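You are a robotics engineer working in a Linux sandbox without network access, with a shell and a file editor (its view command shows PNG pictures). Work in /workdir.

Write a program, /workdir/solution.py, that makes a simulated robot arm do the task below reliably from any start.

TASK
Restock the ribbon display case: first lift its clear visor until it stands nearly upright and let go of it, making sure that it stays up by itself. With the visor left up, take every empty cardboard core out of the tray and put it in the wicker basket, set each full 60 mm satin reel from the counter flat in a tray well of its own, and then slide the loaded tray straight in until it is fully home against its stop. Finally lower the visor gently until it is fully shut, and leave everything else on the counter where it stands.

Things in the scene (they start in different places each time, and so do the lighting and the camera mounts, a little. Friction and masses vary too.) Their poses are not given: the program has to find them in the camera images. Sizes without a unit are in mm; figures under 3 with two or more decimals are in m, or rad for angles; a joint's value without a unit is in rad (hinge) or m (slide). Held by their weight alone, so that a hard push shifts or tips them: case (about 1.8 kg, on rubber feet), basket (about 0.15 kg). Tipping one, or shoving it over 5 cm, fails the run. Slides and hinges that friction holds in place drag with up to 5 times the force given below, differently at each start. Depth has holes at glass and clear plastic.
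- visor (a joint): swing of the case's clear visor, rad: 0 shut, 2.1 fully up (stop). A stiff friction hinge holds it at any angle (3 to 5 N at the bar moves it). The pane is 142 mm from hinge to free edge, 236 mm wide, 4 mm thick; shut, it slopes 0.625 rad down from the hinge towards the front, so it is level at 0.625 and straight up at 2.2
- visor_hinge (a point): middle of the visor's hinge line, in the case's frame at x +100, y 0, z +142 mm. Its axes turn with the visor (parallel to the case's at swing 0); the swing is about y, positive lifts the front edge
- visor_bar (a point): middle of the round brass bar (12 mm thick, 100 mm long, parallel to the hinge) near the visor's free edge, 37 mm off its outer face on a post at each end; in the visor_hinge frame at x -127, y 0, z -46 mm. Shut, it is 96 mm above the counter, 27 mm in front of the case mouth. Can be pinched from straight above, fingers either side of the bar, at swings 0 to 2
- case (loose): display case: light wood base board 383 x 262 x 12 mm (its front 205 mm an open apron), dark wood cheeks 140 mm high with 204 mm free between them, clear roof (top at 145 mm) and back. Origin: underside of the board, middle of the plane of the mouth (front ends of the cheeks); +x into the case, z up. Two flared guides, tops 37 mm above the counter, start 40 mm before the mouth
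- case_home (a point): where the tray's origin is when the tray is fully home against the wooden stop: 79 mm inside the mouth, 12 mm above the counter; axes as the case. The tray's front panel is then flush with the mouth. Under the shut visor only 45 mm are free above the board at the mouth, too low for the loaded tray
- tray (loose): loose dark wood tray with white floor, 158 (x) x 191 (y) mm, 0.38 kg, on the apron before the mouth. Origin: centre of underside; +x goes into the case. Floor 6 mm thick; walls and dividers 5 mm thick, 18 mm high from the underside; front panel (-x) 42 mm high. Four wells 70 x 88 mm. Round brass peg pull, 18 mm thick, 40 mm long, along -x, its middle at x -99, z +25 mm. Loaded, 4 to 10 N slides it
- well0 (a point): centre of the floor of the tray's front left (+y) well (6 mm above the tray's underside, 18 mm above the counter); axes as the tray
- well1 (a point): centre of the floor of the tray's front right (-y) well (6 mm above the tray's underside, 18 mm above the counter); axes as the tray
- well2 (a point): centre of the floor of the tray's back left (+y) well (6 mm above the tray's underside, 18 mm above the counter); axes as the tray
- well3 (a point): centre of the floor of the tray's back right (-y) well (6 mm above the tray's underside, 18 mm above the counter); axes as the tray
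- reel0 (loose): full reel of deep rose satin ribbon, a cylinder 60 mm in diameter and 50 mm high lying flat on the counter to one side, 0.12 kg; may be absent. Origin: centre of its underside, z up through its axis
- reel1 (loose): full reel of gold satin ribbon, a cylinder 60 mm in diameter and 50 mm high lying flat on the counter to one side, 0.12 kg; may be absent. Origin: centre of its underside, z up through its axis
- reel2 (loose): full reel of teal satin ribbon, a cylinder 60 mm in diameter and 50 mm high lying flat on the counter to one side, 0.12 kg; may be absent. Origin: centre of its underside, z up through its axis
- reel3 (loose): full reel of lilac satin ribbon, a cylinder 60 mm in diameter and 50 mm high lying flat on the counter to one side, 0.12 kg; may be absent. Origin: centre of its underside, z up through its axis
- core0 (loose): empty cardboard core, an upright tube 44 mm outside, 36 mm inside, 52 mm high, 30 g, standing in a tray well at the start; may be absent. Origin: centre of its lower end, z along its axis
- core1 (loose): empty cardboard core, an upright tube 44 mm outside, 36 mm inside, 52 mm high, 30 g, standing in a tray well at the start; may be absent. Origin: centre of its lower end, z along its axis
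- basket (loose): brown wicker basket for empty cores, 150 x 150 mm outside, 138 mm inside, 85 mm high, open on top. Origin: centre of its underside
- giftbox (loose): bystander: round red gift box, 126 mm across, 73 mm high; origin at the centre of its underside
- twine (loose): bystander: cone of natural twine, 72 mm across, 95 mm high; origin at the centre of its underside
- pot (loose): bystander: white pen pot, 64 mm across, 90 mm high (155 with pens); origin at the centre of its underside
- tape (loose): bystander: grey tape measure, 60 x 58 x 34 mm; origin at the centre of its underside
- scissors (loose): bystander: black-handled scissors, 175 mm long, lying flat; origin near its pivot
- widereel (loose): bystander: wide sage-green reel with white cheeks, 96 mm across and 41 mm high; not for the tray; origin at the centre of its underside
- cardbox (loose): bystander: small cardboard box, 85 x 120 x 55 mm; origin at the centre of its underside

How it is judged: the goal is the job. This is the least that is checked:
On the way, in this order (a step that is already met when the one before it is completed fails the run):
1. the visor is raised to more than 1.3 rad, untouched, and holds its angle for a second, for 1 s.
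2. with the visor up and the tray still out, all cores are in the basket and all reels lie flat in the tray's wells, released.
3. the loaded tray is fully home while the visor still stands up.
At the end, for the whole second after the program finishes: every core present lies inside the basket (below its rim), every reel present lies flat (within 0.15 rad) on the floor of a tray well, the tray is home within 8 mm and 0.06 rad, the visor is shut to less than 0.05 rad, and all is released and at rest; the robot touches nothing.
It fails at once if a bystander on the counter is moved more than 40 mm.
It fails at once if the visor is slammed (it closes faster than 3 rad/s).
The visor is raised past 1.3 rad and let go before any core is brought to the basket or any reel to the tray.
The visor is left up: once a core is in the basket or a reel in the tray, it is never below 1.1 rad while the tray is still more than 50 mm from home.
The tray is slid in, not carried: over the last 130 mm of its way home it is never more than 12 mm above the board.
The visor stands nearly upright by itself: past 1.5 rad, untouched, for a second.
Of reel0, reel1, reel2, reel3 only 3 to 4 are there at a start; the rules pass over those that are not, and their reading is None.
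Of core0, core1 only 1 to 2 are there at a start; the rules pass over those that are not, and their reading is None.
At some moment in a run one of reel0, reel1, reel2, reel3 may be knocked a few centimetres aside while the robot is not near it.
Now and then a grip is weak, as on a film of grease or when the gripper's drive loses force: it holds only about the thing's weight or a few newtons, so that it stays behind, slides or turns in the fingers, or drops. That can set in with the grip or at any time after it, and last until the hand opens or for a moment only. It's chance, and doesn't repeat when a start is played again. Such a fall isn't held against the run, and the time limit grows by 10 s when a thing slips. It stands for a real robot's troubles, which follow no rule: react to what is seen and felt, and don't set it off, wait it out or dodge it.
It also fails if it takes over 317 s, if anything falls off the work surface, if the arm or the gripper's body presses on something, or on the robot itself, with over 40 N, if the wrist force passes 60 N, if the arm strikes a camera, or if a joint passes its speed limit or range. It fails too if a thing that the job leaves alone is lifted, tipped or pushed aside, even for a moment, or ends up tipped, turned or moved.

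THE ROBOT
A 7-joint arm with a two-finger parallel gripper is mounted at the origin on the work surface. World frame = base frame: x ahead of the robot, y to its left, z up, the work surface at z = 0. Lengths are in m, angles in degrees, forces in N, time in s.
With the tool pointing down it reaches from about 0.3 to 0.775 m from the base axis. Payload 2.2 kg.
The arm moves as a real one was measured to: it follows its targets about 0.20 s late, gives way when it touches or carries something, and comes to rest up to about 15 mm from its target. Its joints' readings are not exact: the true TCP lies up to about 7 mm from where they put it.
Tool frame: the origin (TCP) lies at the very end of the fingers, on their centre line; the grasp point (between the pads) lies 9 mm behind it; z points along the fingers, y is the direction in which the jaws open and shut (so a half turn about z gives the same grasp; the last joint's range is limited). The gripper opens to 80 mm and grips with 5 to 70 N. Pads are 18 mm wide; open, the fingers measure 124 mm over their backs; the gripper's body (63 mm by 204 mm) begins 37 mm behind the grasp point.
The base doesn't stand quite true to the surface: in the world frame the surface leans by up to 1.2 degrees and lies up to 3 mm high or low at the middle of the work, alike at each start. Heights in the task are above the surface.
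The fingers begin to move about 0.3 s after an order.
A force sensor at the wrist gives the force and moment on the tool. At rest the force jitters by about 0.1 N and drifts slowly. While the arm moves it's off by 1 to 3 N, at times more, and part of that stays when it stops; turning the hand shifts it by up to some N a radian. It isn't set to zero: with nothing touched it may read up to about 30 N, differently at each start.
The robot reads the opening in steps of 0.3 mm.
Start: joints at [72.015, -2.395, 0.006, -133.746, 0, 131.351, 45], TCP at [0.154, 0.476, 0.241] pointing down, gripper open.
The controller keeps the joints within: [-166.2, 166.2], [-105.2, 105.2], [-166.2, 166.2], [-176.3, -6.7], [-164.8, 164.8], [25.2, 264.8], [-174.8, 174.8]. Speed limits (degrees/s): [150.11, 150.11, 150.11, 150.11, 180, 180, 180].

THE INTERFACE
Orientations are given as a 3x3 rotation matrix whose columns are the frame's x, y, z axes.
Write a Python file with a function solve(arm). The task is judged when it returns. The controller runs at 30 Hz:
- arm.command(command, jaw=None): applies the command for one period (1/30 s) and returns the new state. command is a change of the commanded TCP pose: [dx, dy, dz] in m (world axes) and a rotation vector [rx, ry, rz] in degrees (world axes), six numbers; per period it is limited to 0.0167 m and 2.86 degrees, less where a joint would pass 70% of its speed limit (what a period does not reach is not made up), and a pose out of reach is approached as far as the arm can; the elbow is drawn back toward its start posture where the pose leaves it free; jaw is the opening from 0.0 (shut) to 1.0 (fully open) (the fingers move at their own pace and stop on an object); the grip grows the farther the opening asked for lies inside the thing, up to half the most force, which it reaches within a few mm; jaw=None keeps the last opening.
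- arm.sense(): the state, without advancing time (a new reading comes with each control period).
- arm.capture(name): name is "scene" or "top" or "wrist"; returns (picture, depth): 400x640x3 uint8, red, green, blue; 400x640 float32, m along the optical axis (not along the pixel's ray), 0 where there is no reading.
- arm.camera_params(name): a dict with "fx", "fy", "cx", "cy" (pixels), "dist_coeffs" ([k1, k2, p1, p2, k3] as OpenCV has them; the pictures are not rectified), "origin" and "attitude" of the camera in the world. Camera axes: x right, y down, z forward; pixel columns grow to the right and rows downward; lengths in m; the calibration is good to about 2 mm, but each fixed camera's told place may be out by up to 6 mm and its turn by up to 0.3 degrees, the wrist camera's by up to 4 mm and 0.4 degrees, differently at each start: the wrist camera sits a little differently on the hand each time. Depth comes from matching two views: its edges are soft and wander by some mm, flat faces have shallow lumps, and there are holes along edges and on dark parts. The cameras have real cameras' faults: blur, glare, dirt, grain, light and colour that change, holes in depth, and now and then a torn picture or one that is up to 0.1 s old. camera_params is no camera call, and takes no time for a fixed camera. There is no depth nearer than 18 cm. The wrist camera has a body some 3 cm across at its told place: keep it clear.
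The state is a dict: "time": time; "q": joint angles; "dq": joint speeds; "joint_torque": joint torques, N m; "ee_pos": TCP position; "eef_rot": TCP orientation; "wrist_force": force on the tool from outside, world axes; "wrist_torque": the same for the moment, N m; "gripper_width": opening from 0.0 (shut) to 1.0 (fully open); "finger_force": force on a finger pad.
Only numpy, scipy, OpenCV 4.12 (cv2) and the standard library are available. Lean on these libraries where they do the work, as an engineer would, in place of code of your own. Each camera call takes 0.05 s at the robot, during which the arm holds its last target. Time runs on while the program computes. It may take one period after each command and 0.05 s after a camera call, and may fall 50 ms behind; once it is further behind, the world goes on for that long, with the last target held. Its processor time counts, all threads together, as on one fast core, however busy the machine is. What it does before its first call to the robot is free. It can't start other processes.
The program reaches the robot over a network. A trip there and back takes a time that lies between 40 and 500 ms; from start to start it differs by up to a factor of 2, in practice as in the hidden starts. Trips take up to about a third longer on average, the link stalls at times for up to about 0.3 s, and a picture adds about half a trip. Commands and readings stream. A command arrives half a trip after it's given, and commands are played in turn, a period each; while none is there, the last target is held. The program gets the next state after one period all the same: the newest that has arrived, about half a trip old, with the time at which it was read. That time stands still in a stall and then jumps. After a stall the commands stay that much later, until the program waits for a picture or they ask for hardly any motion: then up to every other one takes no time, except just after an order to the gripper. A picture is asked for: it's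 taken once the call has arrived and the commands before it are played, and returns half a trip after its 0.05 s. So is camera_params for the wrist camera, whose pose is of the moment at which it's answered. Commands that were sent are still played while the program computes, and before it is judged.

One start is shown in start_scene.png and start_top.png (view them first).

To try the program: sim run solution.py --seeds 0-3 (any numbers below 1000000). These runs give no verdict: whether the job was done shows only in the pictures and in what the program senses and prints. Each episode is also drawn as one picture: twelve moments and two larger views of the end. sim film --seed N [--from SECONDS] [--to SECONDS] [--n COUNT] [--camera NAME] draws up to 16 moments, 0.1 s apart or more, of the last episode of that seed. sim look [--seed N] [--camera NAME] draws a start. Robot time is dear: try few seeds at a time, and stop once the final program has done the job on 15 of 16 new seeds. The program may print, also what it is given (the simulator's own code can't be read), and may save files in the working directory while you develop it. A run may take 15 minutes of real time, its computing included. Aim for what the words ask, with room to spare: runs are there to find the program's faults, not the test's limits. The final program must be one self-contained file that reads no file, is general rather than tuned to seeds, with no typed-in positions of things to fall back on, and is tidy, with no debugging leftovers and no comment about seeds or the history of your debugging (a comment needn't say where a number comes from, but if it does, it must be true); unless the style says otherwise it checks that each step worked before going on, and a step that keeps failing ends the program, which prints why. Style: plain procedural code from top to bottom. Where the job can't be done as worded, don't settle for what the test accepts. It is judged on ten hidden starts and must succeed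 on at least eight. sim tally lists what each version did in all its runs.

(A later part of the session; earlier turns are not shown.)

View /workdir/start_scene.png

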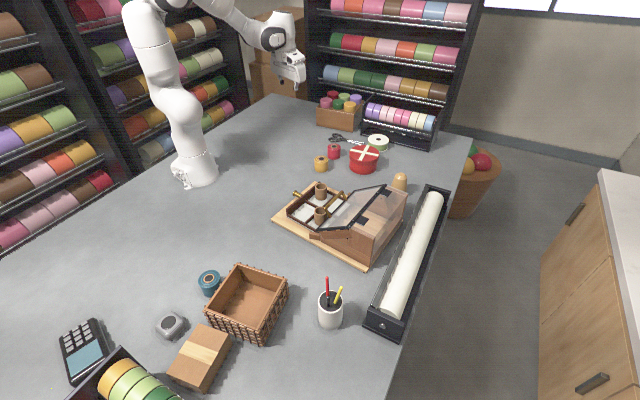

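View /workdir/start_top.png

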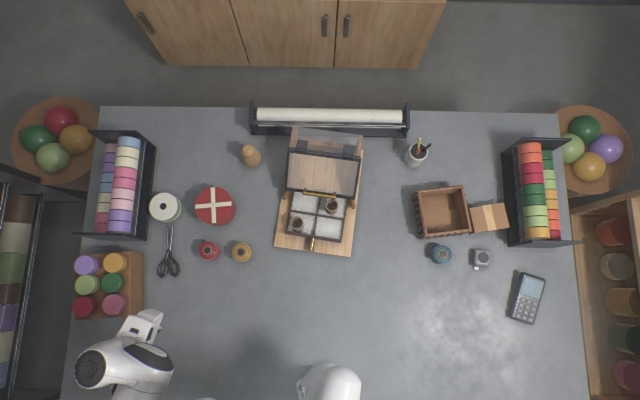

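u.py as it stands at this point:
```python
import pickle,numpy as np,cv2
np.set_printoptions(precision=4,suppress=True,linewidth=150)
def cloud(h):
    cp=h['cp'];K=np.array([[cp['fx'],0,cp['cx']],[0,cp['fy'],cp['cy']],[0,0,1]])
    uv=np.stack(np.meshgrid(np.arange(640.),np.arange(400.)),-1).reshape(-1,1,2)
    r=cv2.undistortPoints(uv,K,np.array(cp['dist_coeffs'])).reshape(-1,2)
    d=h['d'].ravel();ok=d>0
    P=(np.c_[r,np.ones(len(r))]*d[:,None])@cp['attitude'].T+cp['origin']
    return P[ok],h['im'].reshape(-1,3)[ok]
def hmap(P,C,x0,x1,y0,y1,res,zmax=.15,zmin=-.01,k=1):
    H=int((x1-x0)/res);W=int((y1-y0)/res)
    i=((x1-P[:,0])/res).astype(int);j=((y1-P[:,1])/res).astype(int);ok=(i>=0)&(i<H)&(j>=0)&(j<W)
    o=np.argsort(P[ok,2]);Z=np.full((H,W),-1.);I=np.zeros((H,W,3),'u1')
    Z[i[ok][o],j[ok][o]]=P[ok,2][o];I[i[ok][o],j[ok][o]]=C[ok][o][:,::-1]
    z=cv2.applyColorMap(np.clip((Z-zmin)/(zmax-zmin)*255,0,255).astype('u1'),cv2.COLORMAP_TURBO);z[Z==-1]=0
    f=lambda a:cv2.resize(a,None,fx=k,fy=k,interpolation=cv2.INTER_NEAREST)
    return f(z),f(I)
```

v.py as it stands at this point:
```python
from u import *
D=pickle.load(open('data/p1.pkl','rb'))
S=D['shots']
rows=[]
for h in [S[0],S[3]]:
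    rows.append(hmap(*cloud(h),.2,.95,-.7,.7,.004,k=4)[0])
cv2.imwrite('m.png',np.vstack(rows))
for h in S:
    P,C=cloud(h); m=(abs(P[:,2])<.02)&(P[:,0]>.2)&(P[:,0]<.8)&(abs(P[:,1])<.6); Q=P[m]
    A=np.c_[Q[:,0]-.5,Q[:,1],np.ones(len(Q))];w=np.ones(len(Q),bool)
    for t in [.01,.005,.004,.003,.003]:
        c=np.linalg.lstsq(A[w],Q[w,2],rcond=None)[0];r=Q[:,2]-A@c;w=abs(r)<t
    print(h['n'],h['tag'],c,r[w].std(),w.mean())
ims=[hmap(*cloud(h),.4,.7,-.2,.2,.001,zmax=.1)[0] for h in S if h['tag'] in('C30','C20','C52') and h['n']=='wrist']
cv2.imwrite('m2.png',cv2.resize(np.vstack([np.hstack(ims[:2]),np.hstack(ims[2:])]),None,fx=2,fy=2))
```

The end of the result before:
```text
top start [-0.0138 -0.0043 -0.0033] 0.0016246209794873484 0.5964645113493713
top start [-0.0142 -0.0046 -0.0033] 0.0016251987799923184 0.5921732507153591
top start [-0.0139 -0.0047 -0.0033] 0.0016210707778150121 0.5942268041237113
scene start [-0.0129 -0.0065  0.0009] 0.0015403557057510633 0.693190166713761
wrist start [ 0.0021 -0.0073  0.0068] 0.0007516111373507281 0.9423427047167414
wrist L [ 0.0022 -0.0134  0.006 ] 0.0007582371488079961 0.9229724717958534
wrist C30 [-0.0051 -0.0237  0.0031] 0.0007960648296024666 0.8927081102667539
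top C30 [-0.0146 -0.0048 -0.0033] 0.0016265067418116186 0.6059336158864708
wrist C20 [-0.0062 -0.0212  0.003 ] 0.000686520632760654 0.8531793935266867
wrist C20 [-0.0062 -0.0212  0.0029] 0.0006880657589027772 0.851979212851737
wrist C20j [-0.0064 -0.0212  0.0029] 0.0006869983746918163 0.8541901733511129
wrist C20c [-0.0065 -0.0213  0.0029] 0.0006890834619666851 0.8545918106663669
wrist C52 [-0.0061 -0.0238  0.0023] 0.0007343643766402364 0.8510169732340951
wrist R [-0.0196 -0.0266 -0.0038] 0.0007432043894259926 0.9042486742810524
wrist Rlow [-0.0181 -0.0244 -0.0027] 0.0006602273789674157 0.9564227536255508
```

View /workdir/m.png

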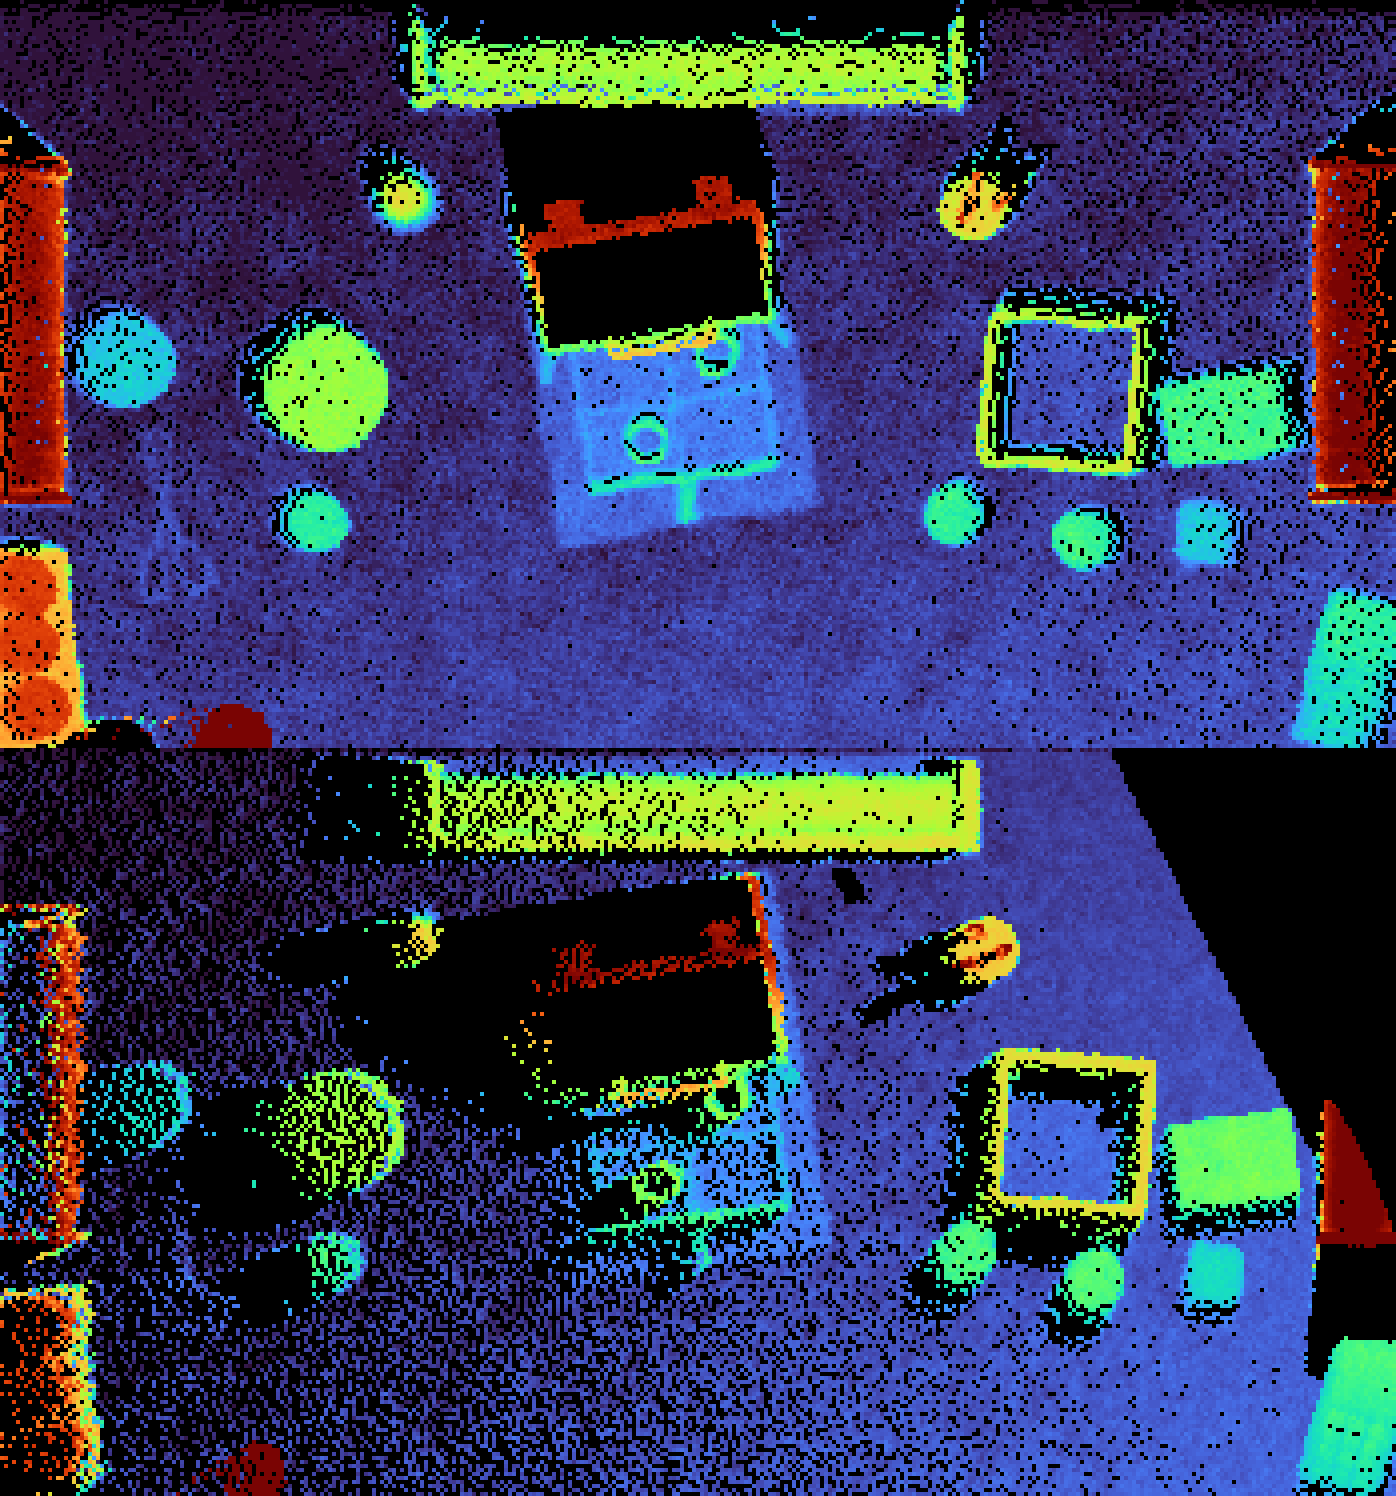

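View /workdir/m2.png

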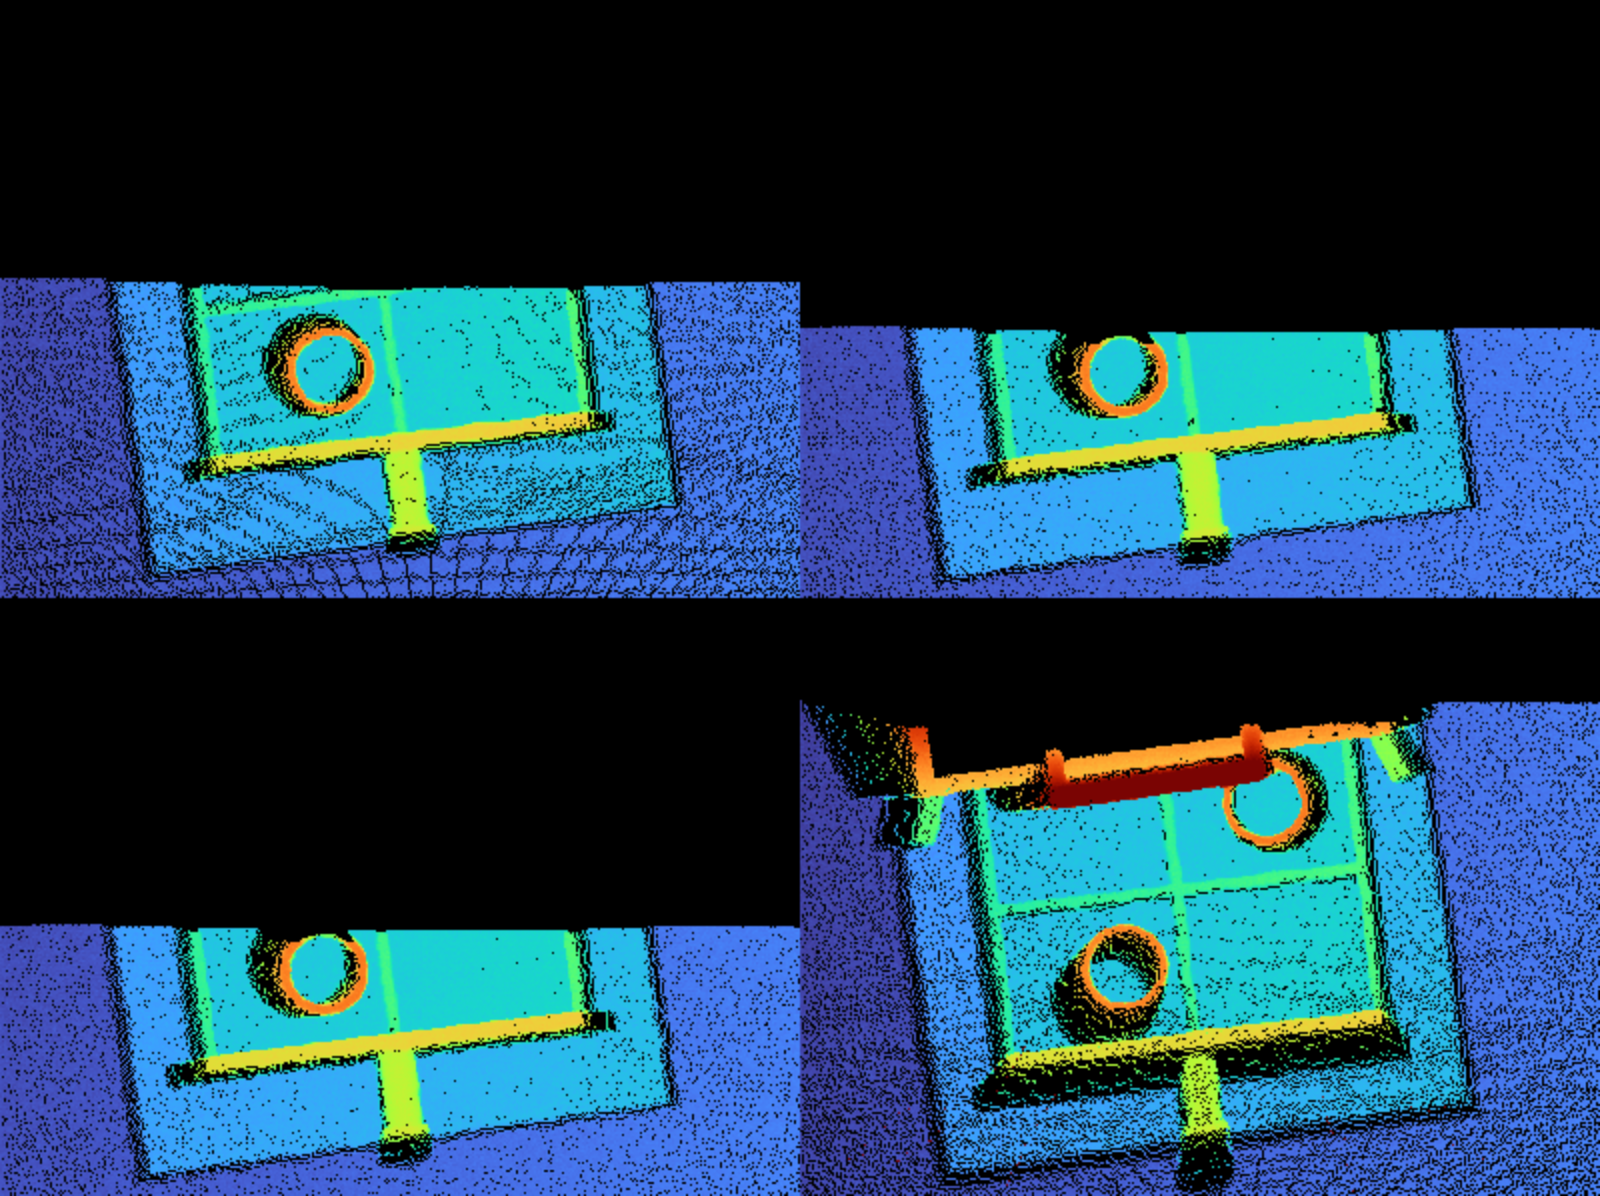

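```bash
cd /workdir; cat > probe2.py <<'E'
import numpy as np, pickle, time
def solve(arm):
    S=[]
    for n in ['top','top','scene','wrist','wrist','wrist']:
        im,d=arm.capture(n);S.append(dict(n=n,im=im,d=d,cp=arm.camera_params(n),s=arm.sense()))
    f=f"/workdir/data/s_{S[0]['cp']['origin'][0]:.5f}.pkl"
    pickle.dump(S,open(f,'wb'));print(f,arm.sense()['time'])
E
time sim run probe2.py --seeds 0-19 | grep data/ ; cat > v.py <<'E'
from u import *
import glob
out=[];ims=[]
for f in sorted(glob.glob('data/s_*')):
    S=pickle.load(open(f,'rb'));cs=[]
    for h in S[0],S[2],S[3]:
        P,C=cloud(h); m=(abs(P[:,2])<.02)&(P[:,0]>.1)&(P[:,0]<.8)&(abs(P[:,1])<.6); Q=P[m]
        A=np.c_[Q[:,0]-.5,Q[:,1],np.ones(len(Q))];w=np.ones(len(Q),bool)
        for t in [.01,.005,.004,.003,.003]:
            c=np.linalg.lstsq(A[w],Q[w,2],rcond=None)[0];r=Q[:,2]-A@c;w=abs(r)<t
        cs+= list(c)+[r[w].std()]
    print(f,np.array(cs));out.append(cs)
    h=S[3];im=h['im'][280:,60:560,::-1].copy();e=cv2.morphologyEx((h['d'][280:,60:560]==0).astype('u1'),cv2.MORPH_GRADIENT,np.ones((2,2)))>0;im[e]=(0,0,255);ims.append(im)
print(np.mean(out,0),np.std(out,0))
cv2.imwrite('m.png',cv2.resize(np.vstack([np.hstack(ims[i:i+2]) for i in range(0,12,2)]),None,fx=1.8,fy=1.8))
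E
python3 v.py
```

View /workdir/m.png

```text
    /workdir/data/s_0.33317.pkl 1.3667
    /workdir/data/s_0.31595.pkl 1.0167
    /workdir/data/s_0.32745.pkl 1.1333
    /workdir/data/s_0.34050.pkl 0.9167
    /workdir/data/s_0.31706.pkl 0.9083
    /workdir/data/s_0.32578.pkl 0.925
    /workdir/data/s_0.35298.pkl 1.2917
    /workdir/data/s_0.31253.pkl 0.9667
    /workdir/data/s_0.34784.pkl 1.025
    /workdir/data/s_0.32638.pkl 1.3917
    /workdir/data/s_0.35290.pkl 1.4833
    /workdir/data/s_0.32306.pkl 0.9167
    /workdir/data/s_0.33544.pkl 1.0
    /workdir/data/s_0.35033.pkl 1.2667
    /workdir/data/s_0.34707.pkl 0.9833
    /workdir/data/s_0.32344.pkl 0.975
    /workdir/data/s_0.32689.pkl 1.3667
    /workdir/data/s_0.35382.pkl 1.325
    /workdir/data/s_0.33665.pkl 1.1583
    /workdir/data/s_0.34951.pkl 0.975
data/s_0.31253.pkl [-0.0101 -0.0107 -0.0007  0.0016 -0.0167 -0.0083  0.0021  0.0015  0.0039 -0.0101  0.0094  0.0007]
data/s_0.31595.pkl [-0.0143 -0.0043 -0.0033  0.0016 -0.0125 -0.0063  0.0009  0.0015  0.002  -0.0073  0.0068  0.0007]
data/s_0.31706.pkl [-0.0149 -0.0095 -0.0024  0.0016 -0.0161 -0.0081  0.0065  0.0016  0.0019 -0.0074  0.0028  0.0007]
data/s_0.32306.pkl [-0.0168 -0.0107  0.0027  0.0016 -0.016  -0.01    0.0007  0.0016  0.0092 -0.009   0.0088  0.0008]
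data/s_0.32344.pkl [-0.0165 -0.0072  0.0024  0.0016 -0.0131 -0.0055  0.0023  0.0015 -0.0001 -0.0112  0.0097  0.0007]
data/s_0.32578.pkl [-0.0141 -0.0089 -0.0012  0.0016 -0.0166 -0.0107  0.0008  0.0016  0.005  -0.0062  0.0048  0.0008]
data/s_0.32638.pkl [-0.0129 -0.0096 -0.0015  0.0016 -0.0123 -0.0054  0.0034  0.0015  0.0065 -0.0026  0.006   0.0007]
data/s_0.32689.pkl [-0.0126 -0.0129  0.001   0.0016 -0.0139 -0.0062 -0.0013  0.0015  0.0056 -0.0086  0.0112  0.0007]
data/s_0.32745.pkl [-0.0102 -0.0091  0.0024  0.0016 -0.0134 -0.0042  0.0029  0.0016  0.0075 -0.007   0.0083  0.0007]
data/s_0.33317.pkl [-0.0132 -0.008   0.0007  0.0016 -0.0171 -0.0052  0.0104  0.0015 -0.0017 -0.0056  0.0044  0.0007]
data/s_0.33544.pkl [-0.0106 -0.0067 -0.0002  0.0016 -0.0096 -0.0122 -0.0034  0.0016  0.001  -0.0061  0.0076  0.0007]
data/s_0.33665.pkl [-0.0131 -0.0064 -0.0026  0.0016 -0.0112 -0.0071  0.0006  0.0016  0.0047 -0.0063  0.0106  0.0007]
data/s_0.34050.pkl [-0.0143 -0.0125  0.0015  0.0016 -0.0122 -0.0111 -0.0004  0.0016  0.0005 -0.007   0.0076  0.0007]
data/s_0.34707.pkl [-0.0142 -0.0106  0.0031  0.0016 -0.0126 -0.0048  0.0027  0.0016  0.0019 -0.0039  0.0063  0.0007]
data/s_0.34784.pkl [-0.0133 -0.0096  0.003   0.0016 -0.0109 -0.0132 -0.0037  0.0015  0.0074 -0.0085  0.0097  0.0007]
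data/s_0.34951.pkl [-0.0132 -0.0078 -0.0052  0.0016 -0.0167 -0.0096  0.0021  0.0016  0.0057 -0.0021  0.005   0.0007]
data/s_0.35033.pkl [-0.0098 -0.0099  0.0016  0.0016 -0.0108 -0.0107  0.0005  0.0016  0.0086 -0.0036  0.009   0.0007]
data/s_0.35290.pkl [-0.0149 -0.0064  0.0004  0.0016 -0.0106 -0.0078  0.0026  0.0016  0.0008 -0.0051  0.0024  0.0007]
data/s_0.35298.pkl [-0.0127 -0.014   0.0008  0.0016 -0.0116 -0.0094  0.0029  0.0016  0.0013 -0.0074  0.0092  0.0007]
data/s_0.35382.pkl [-0.0152 -0.0073 -0.0021  0.0016 -0.0118 -0.0096  0.001   0.0016  0.0074 -0.0072  0.0107  0.0007]
[-0.0133 -0.0091  0.      0.0016 -0.0133 -0.0083  0.0017  0.0016  0.004  -0.0066  0.0075  0.0007] [0.0019 0.0024 0.0023 0.     0.0023 0.0026 0.003  0.     0.0031 0.0023 0.0026 0.    ]

real	0m39.199s
user	0m0.031s
sys	0m0.014s
```

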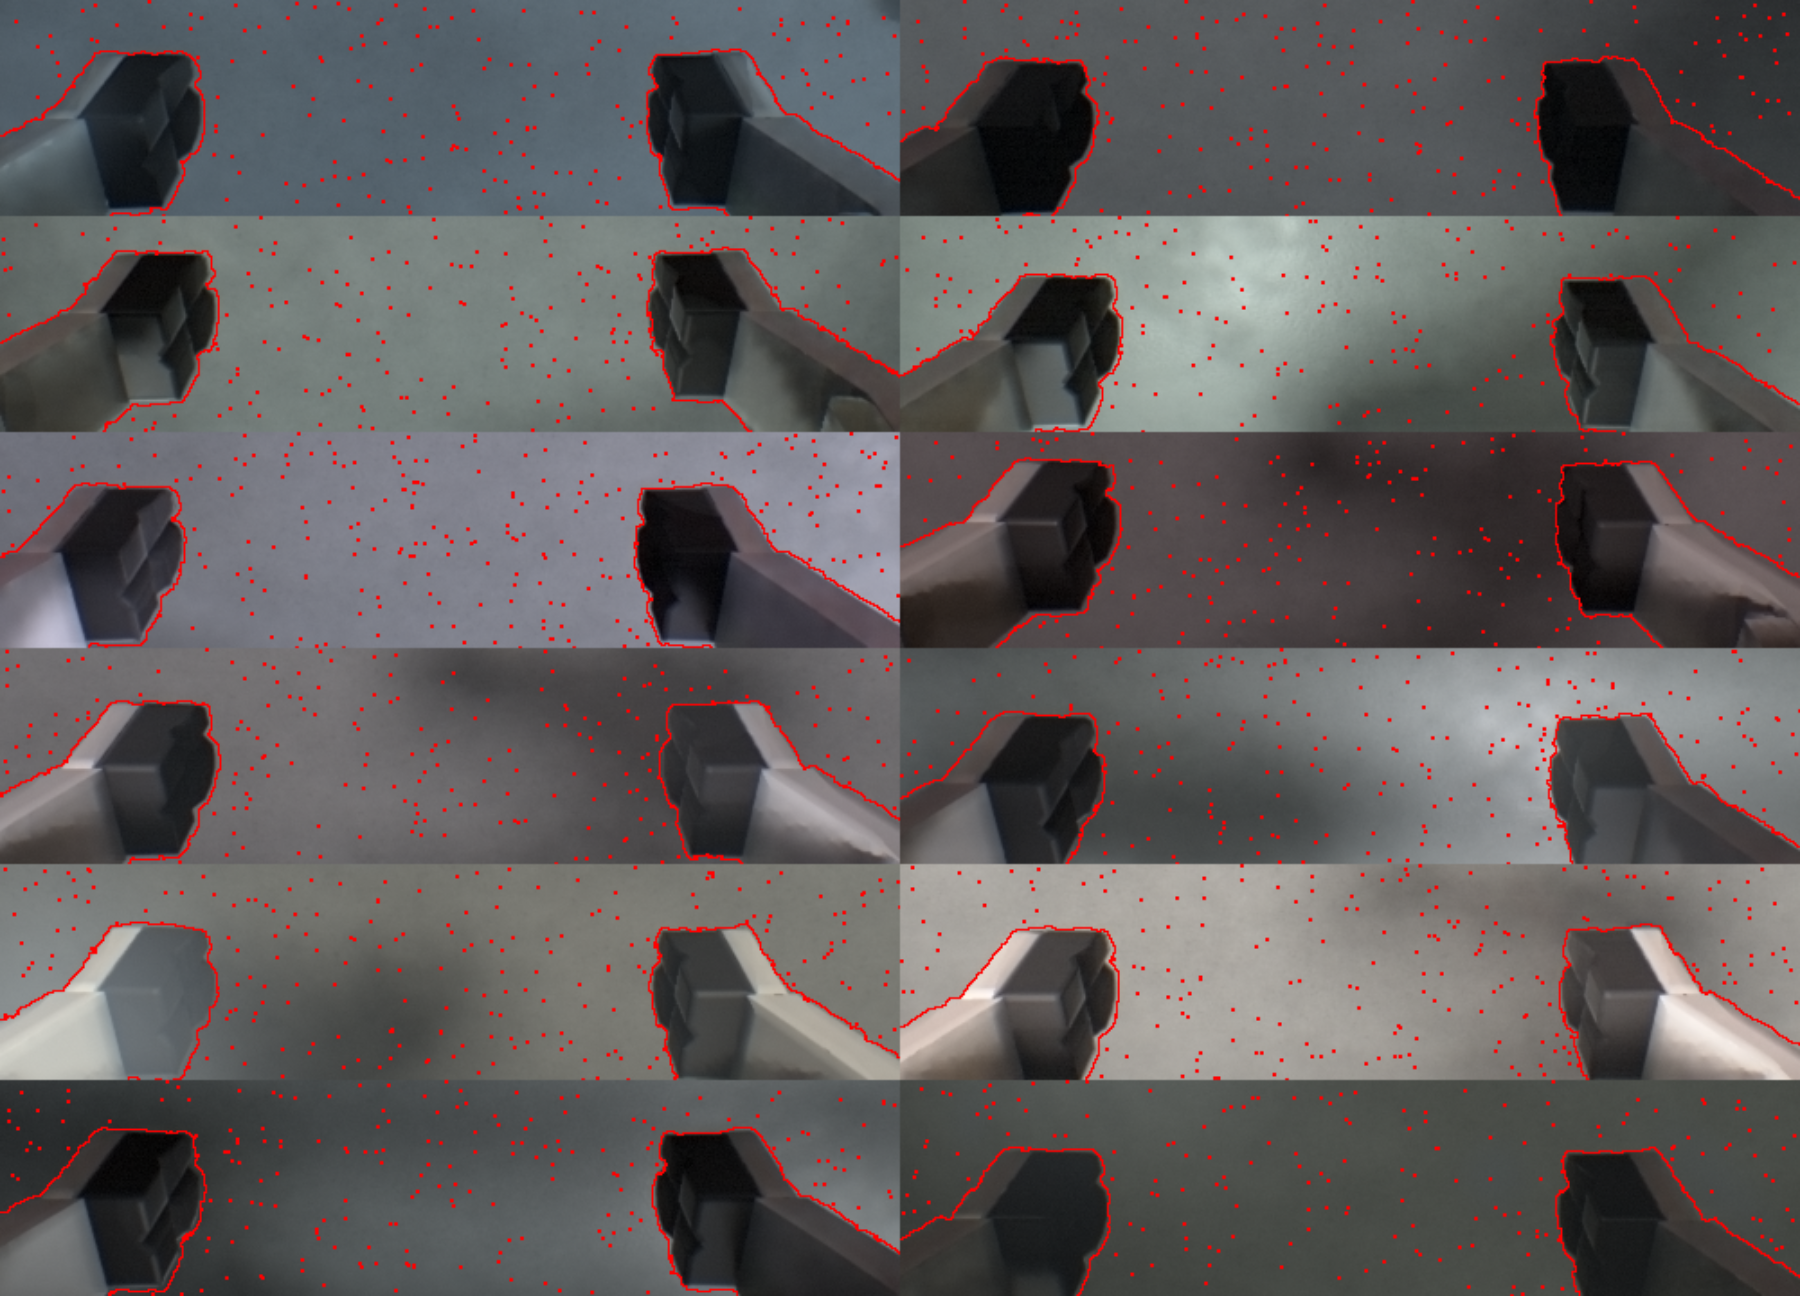

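```bash
cd /workdir; cat > v.py <<'E'
from u import *
import glob
out=[]
def tips(h):
    hole=cv2.morphologyEx((h['d']==0).astype('u1'),cv2.MORPH_OPEN,np.ones((7,7)))
    n,lab,st,_=cv2.connectedComponentsWithStats(hole)
    ks=[k for k in range(1,n) if st[k,1]+st[k,3]==400 and st[k,4]>3000]
    ks.sort(key=lambda k:st[k,0]);px=[]
    for k in ks:
        m=lab==k;top=st[k,1]
        cols=np.flatnonzero(m[top+6]);v=m[:,cols[8:-8]].argmax(0).mean()-.5
        r=int(round(v));u=np.nonzero(m[r+3:r+15])[1].mean()
        px.append((u,v))
    cp=h['cp'];K=np.array([[cp['fx'],0,cp['cx']],[0,cp['fy'],cp['cy']],[0,0,1]])
    r=cv2.undistortPoints(np.array(px)[:,None],K,np.array(cp['dist_coeffs']))[:,0]
    return np.c_[r,[1,1]]
for f in sorted(glob.glob('data/s_*')):
    S=pickle.load(open(f,'rb'));T=[]
    for h in S[3:]:
        r=tips(h);R=h['s']['eef_rot'];o=R.T@(h['cp']['origin']-h['s']['ee_pos']);A=R.T@h['cp']['attitude']
        r=r@A.T; r/=r[:,2:]
        z=.0945/abs(r[0,1]-r[1,1]); T.append(o+z*r.mean(0))
    print(o*1e3,A[:,2],np.mean(T,0)*1e3,np.ptp(T,axis=0)*1e3, (r[0,0]-r[1,0])*z/.0945,h['cp']['fx']);out.append(np.mean(T,0))
print(np.mean(out,0)*1e3,np.std(out,0)*1e3)
E
python3 v.py
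```

```text
[ 77.5245   6.7632 -91.7423] [-0.3595 -0.0009  0.9332] [ 8.3682 -1.2502 -3.3665] [0.1024 0.226  0.179 ] -0.0027721650134731875 360.7111111111111
[ 77.5219   6.775  -91.7343] [-0.3595 -0.0009  0.9332] [ 7.1077 -2.7867 -3.5949] [0.3293 0.0727 0.4751] -0.005196644495130672 360.7111111111111
[ 77.5261   6.7704 -91.7446] [-0.3594 -0.0009  0.9332] [8.9891 0.0126 0.3277] [0.1776 0.1412 0.378 ] -0.004642994899668105 360.7111111111111
[ 77.5187   6.7689 -91.7369] [-0.3595 -0.0009  0.9332] [ 5.0437  1.0509 -1.3541] [0.3262 0.3053 0.3241] 0.004050525329106916 360.7111111111111
[ 77.5285   6.7708 -91.7482] [-0.3594 -0.0009  0.9332] [ 9.3043 -3.7171 -4.9134] [0.2906 0.1941 0.3023] -0.0005273012364120365 360.7111111111111
[ 77.5223   6.7658 -91.7341] [-0.3595 -0.0009  0.9332] [11.0302  0.9998 -0.699 ] [0.1823 0.1106 0.5629] 0.0060050956936926695 360.7111111111111
[ 77.5167   6.7735 -91.7398] [-0.3595 -0.0009  0.9332] [ 8.2538  1.4659 -3.7284] [0.1612 0.1077 0.0852] 0.0018641649947449762 360.7111111111111
[ 77.5271   6.7733 -91.7374] [-0.3595 -0.0009  0.9332] [ 6.7085 -0.9353 -5.0498] [0.1186 0.3427 0.3683] -0.0006590663332314532 360.7111111111111
[ 77.5224   6.7595 -91.7419] [-0.3595 -0.0008  0.9332] [ 5.5533  0.3707 -2.3988] [0.4085 0.2802 0.3276] 0.00545906307523508 360.7111111111111
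[ 77.5253   6.7782 -91.7289] [-0.3595 -0.0009  0.9332] [ 6.1831  1.2802 -3.6524] [0.156  0.0762 0.2241] -0.0020416328240971996 360.7111111111111
[ 77.5236   6.7887 -91.7408] [-0.3595 -0.0009  0.9332] [10.0229 -0.3334 -5.0836] [0.1981 0.1123 0.2407] -0.0008438995903869565 360.7111111111111
[ 77.5221   6.7774 -91.7261] [-0.3595 -0.0009  0.9332] [ 6.6023  0.4423 -5.6828] [0.2566 0.1576 0.2542] 0.0008242144930190071 360.7111111111111
[ 77.5232   6.771  -91.7383] [-0.3595 -0.0009  0.9332] [ 8.8135  0.2141 -4.0869] [0.2266 0.1658 0.2758] -2.6740657942396116e-05 360.7111111111111
[ 77.5203   6.7766 -91.7309] [-0.3595 -0.0009  0.9332] [ 6.9276  0.7658 -3.7801] [0.1122 0.0376 0.1701] -0.004976495562268289 360.7111111111111
[ 77.5265   6.7846 -91.7462] [-0.3594 -0.0009  0.9332] [ 7.475  -1.5438 -3.4623] [0.1122 0.186  0.0607] 0.0019348917725979357 360.7111111111111
[ 77.5203   6.7673 -91.7407] [-0.3595 -0.0009  0.9332] [ 7.2013 -2.1427 -2.6779] [0.0993 0.0973 0.213 ] 0.006759093328035858 360.7111111111111
[ 77.5169   6.7668 -91.7392] [-0.3595 -0.0009  0.9332] [ 8.3946  1.8283 -4.3288] [0.0519 0.2619 0.1347] 0.0015988368387531643 360.7111111111111
[ 77.5249   6.7608 -91.7485] [-0.3594 -0.0008  0.9332] [ 6.0006 -2.6307 -1.1177] [0.1266 0.012  0.0669] -0.003169812900432984 360.7111111111111
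[ 77.5165   6.784  -91.7232] [-0.3595 -0.0009  0.9331] [ 8.6505  1.0842 -5.6356] [0.1528 0.1204 0.148 ] -0.004042187701254637 360.7111111111111
[ 77.5199   6.7794 -91.7371] [-0.3595 -0.0009  0.9332] [11.0508 -0.7942 -5.1197] [0.0205 0.0903 0.1572] 0.0051608824418567425 360.7111111111111
[ 7.8841 -0.331  -3.4703] [1.6574 1.5466 1.654 ]
```

```bash
cd /workdir; cat > v.py <<'E'
from u import *
from scipy.optimize import least_squares
D=pickle.load(open('data/p1.pkl','rb'));S=D['shots']
def lev(h):
    P,C=cloud(h); m=(abs(P[:,2])<.02)&((abs(P[:,1])>.17)|(P[:,0]<.4))&(P[:,0]>.2); Q=P[m]
    A=np.c_[Q[:,0],Q[:,1],np.ones(len(Q))];w=np.ones(len(Q),bool)
    for t in [.01,.005,.003,.002,.002]:
        c=np.linalg.lstsq(A[w],Q[w,2],rcond=None)[0];r=Q[:,2]-A@c;w=abs(r)<t
    from scipy.spatial.transform import Rotation as R
    L=R.align_vectors([[0,0,1]],[[-c[0],-c[1],1]])[0].as_matrix()
    return (P-[0,0,c[2]])@L.T,C
def loc(P,p):
    c,s=np.cos(p[2]),np.sin(p[2]);return (P-[p[0],p[1],0])@np.array([[c,-s,0],[s,c,0],[0,0,1]])
def sdf(P,B):
    B=np.array(B)/1e3;d=np.maximum(B[:,None,0::2]-P,P-B[:,None,1::2])
    return (np.linalg.norm(np.maximum(d,0),axis=2)+np.minimum(d.max(2),0)).min(0)
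h=[h for h in S if h['tag']=='C52'][0];P,C=lev(h)
p=np.array([.63,.01,.16])
for i in range(2):
  Q=loc(P,p);m=(Q[:,0]<-.05)&(Q[:,0]>-.23)&(abs(Q[:,1])<.16)&(P[:,2]<.016)
  r=least_squares(lambda p:sdf(loc(P[m][::3],p),[(-205,178,-131,131,-50,12),(-900,900,-900,900,-50,0)]),p,loss='soft_l1',f_scale=.002,x_scale=[1,1,8]);p=r.x;print(p,np.abs(r.fun).mean())
Q=loc(P,p)
def plot(Q,a,b,ra,rb,k=4000):
    im=np.full((int((rb[1]-rb[0])*k),int((ra[1]-ra[0])*k),3),255,'u1')
    for v in np.arange(np.ceil(ra[0]*100),ra[1]*100): x=int((v/100-ra[0])*k);cv2.line(im,(x,0),(x,9999),(200,200,200));cv2.putText(im,str(int(v*10)),(x,12),0,.35,(0,0,255))
    for v in np.arange(np.ceil(rb[0]*100),rb[1]*100): y=int((rb[1]-v/100)*k);cv2.line(im,(0,y),(9999,y),(200,200,200));cv2.putText(im,str(int(v*10)),(0,y),0,.35,(0,0,255))
    x=((Q[:,a]-ra[0])*k).astype(int);y=((rb[1]-Q[:,b])*k).astype(int);ok=(x>=0)&(y>=0)&(x<im.shape[1])&(y<im.shape[0]);im[y[ok],x[ok]]=0
    return im
T=loc(lev(S[0])[0],p);T2=loc(lev(S[3])[0],p)
cv2.imwrite('m.png',np.vstack([plot(Q[abs(Q[:,1])<.09],0,2,(-.23,.19),(-.01,.12)),plot(Q[(Q[:,0]>-.12)&(Q[:,0]<0.02)],1,2,(-.21,.21),(-.01,.12)),plot(T2[(T2[:,1]<-.09)&(T2[:,1]>-.14)],0,2,(-.23,.19),(-.01,.17))]))
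E
python3 v.py
```

View /workdir/m.png

```text
[0.6291 0.0228 0.1371] 0.0006874567797486717
[0.6292 0.0227 0.1366] 0.0006943373222460806
```

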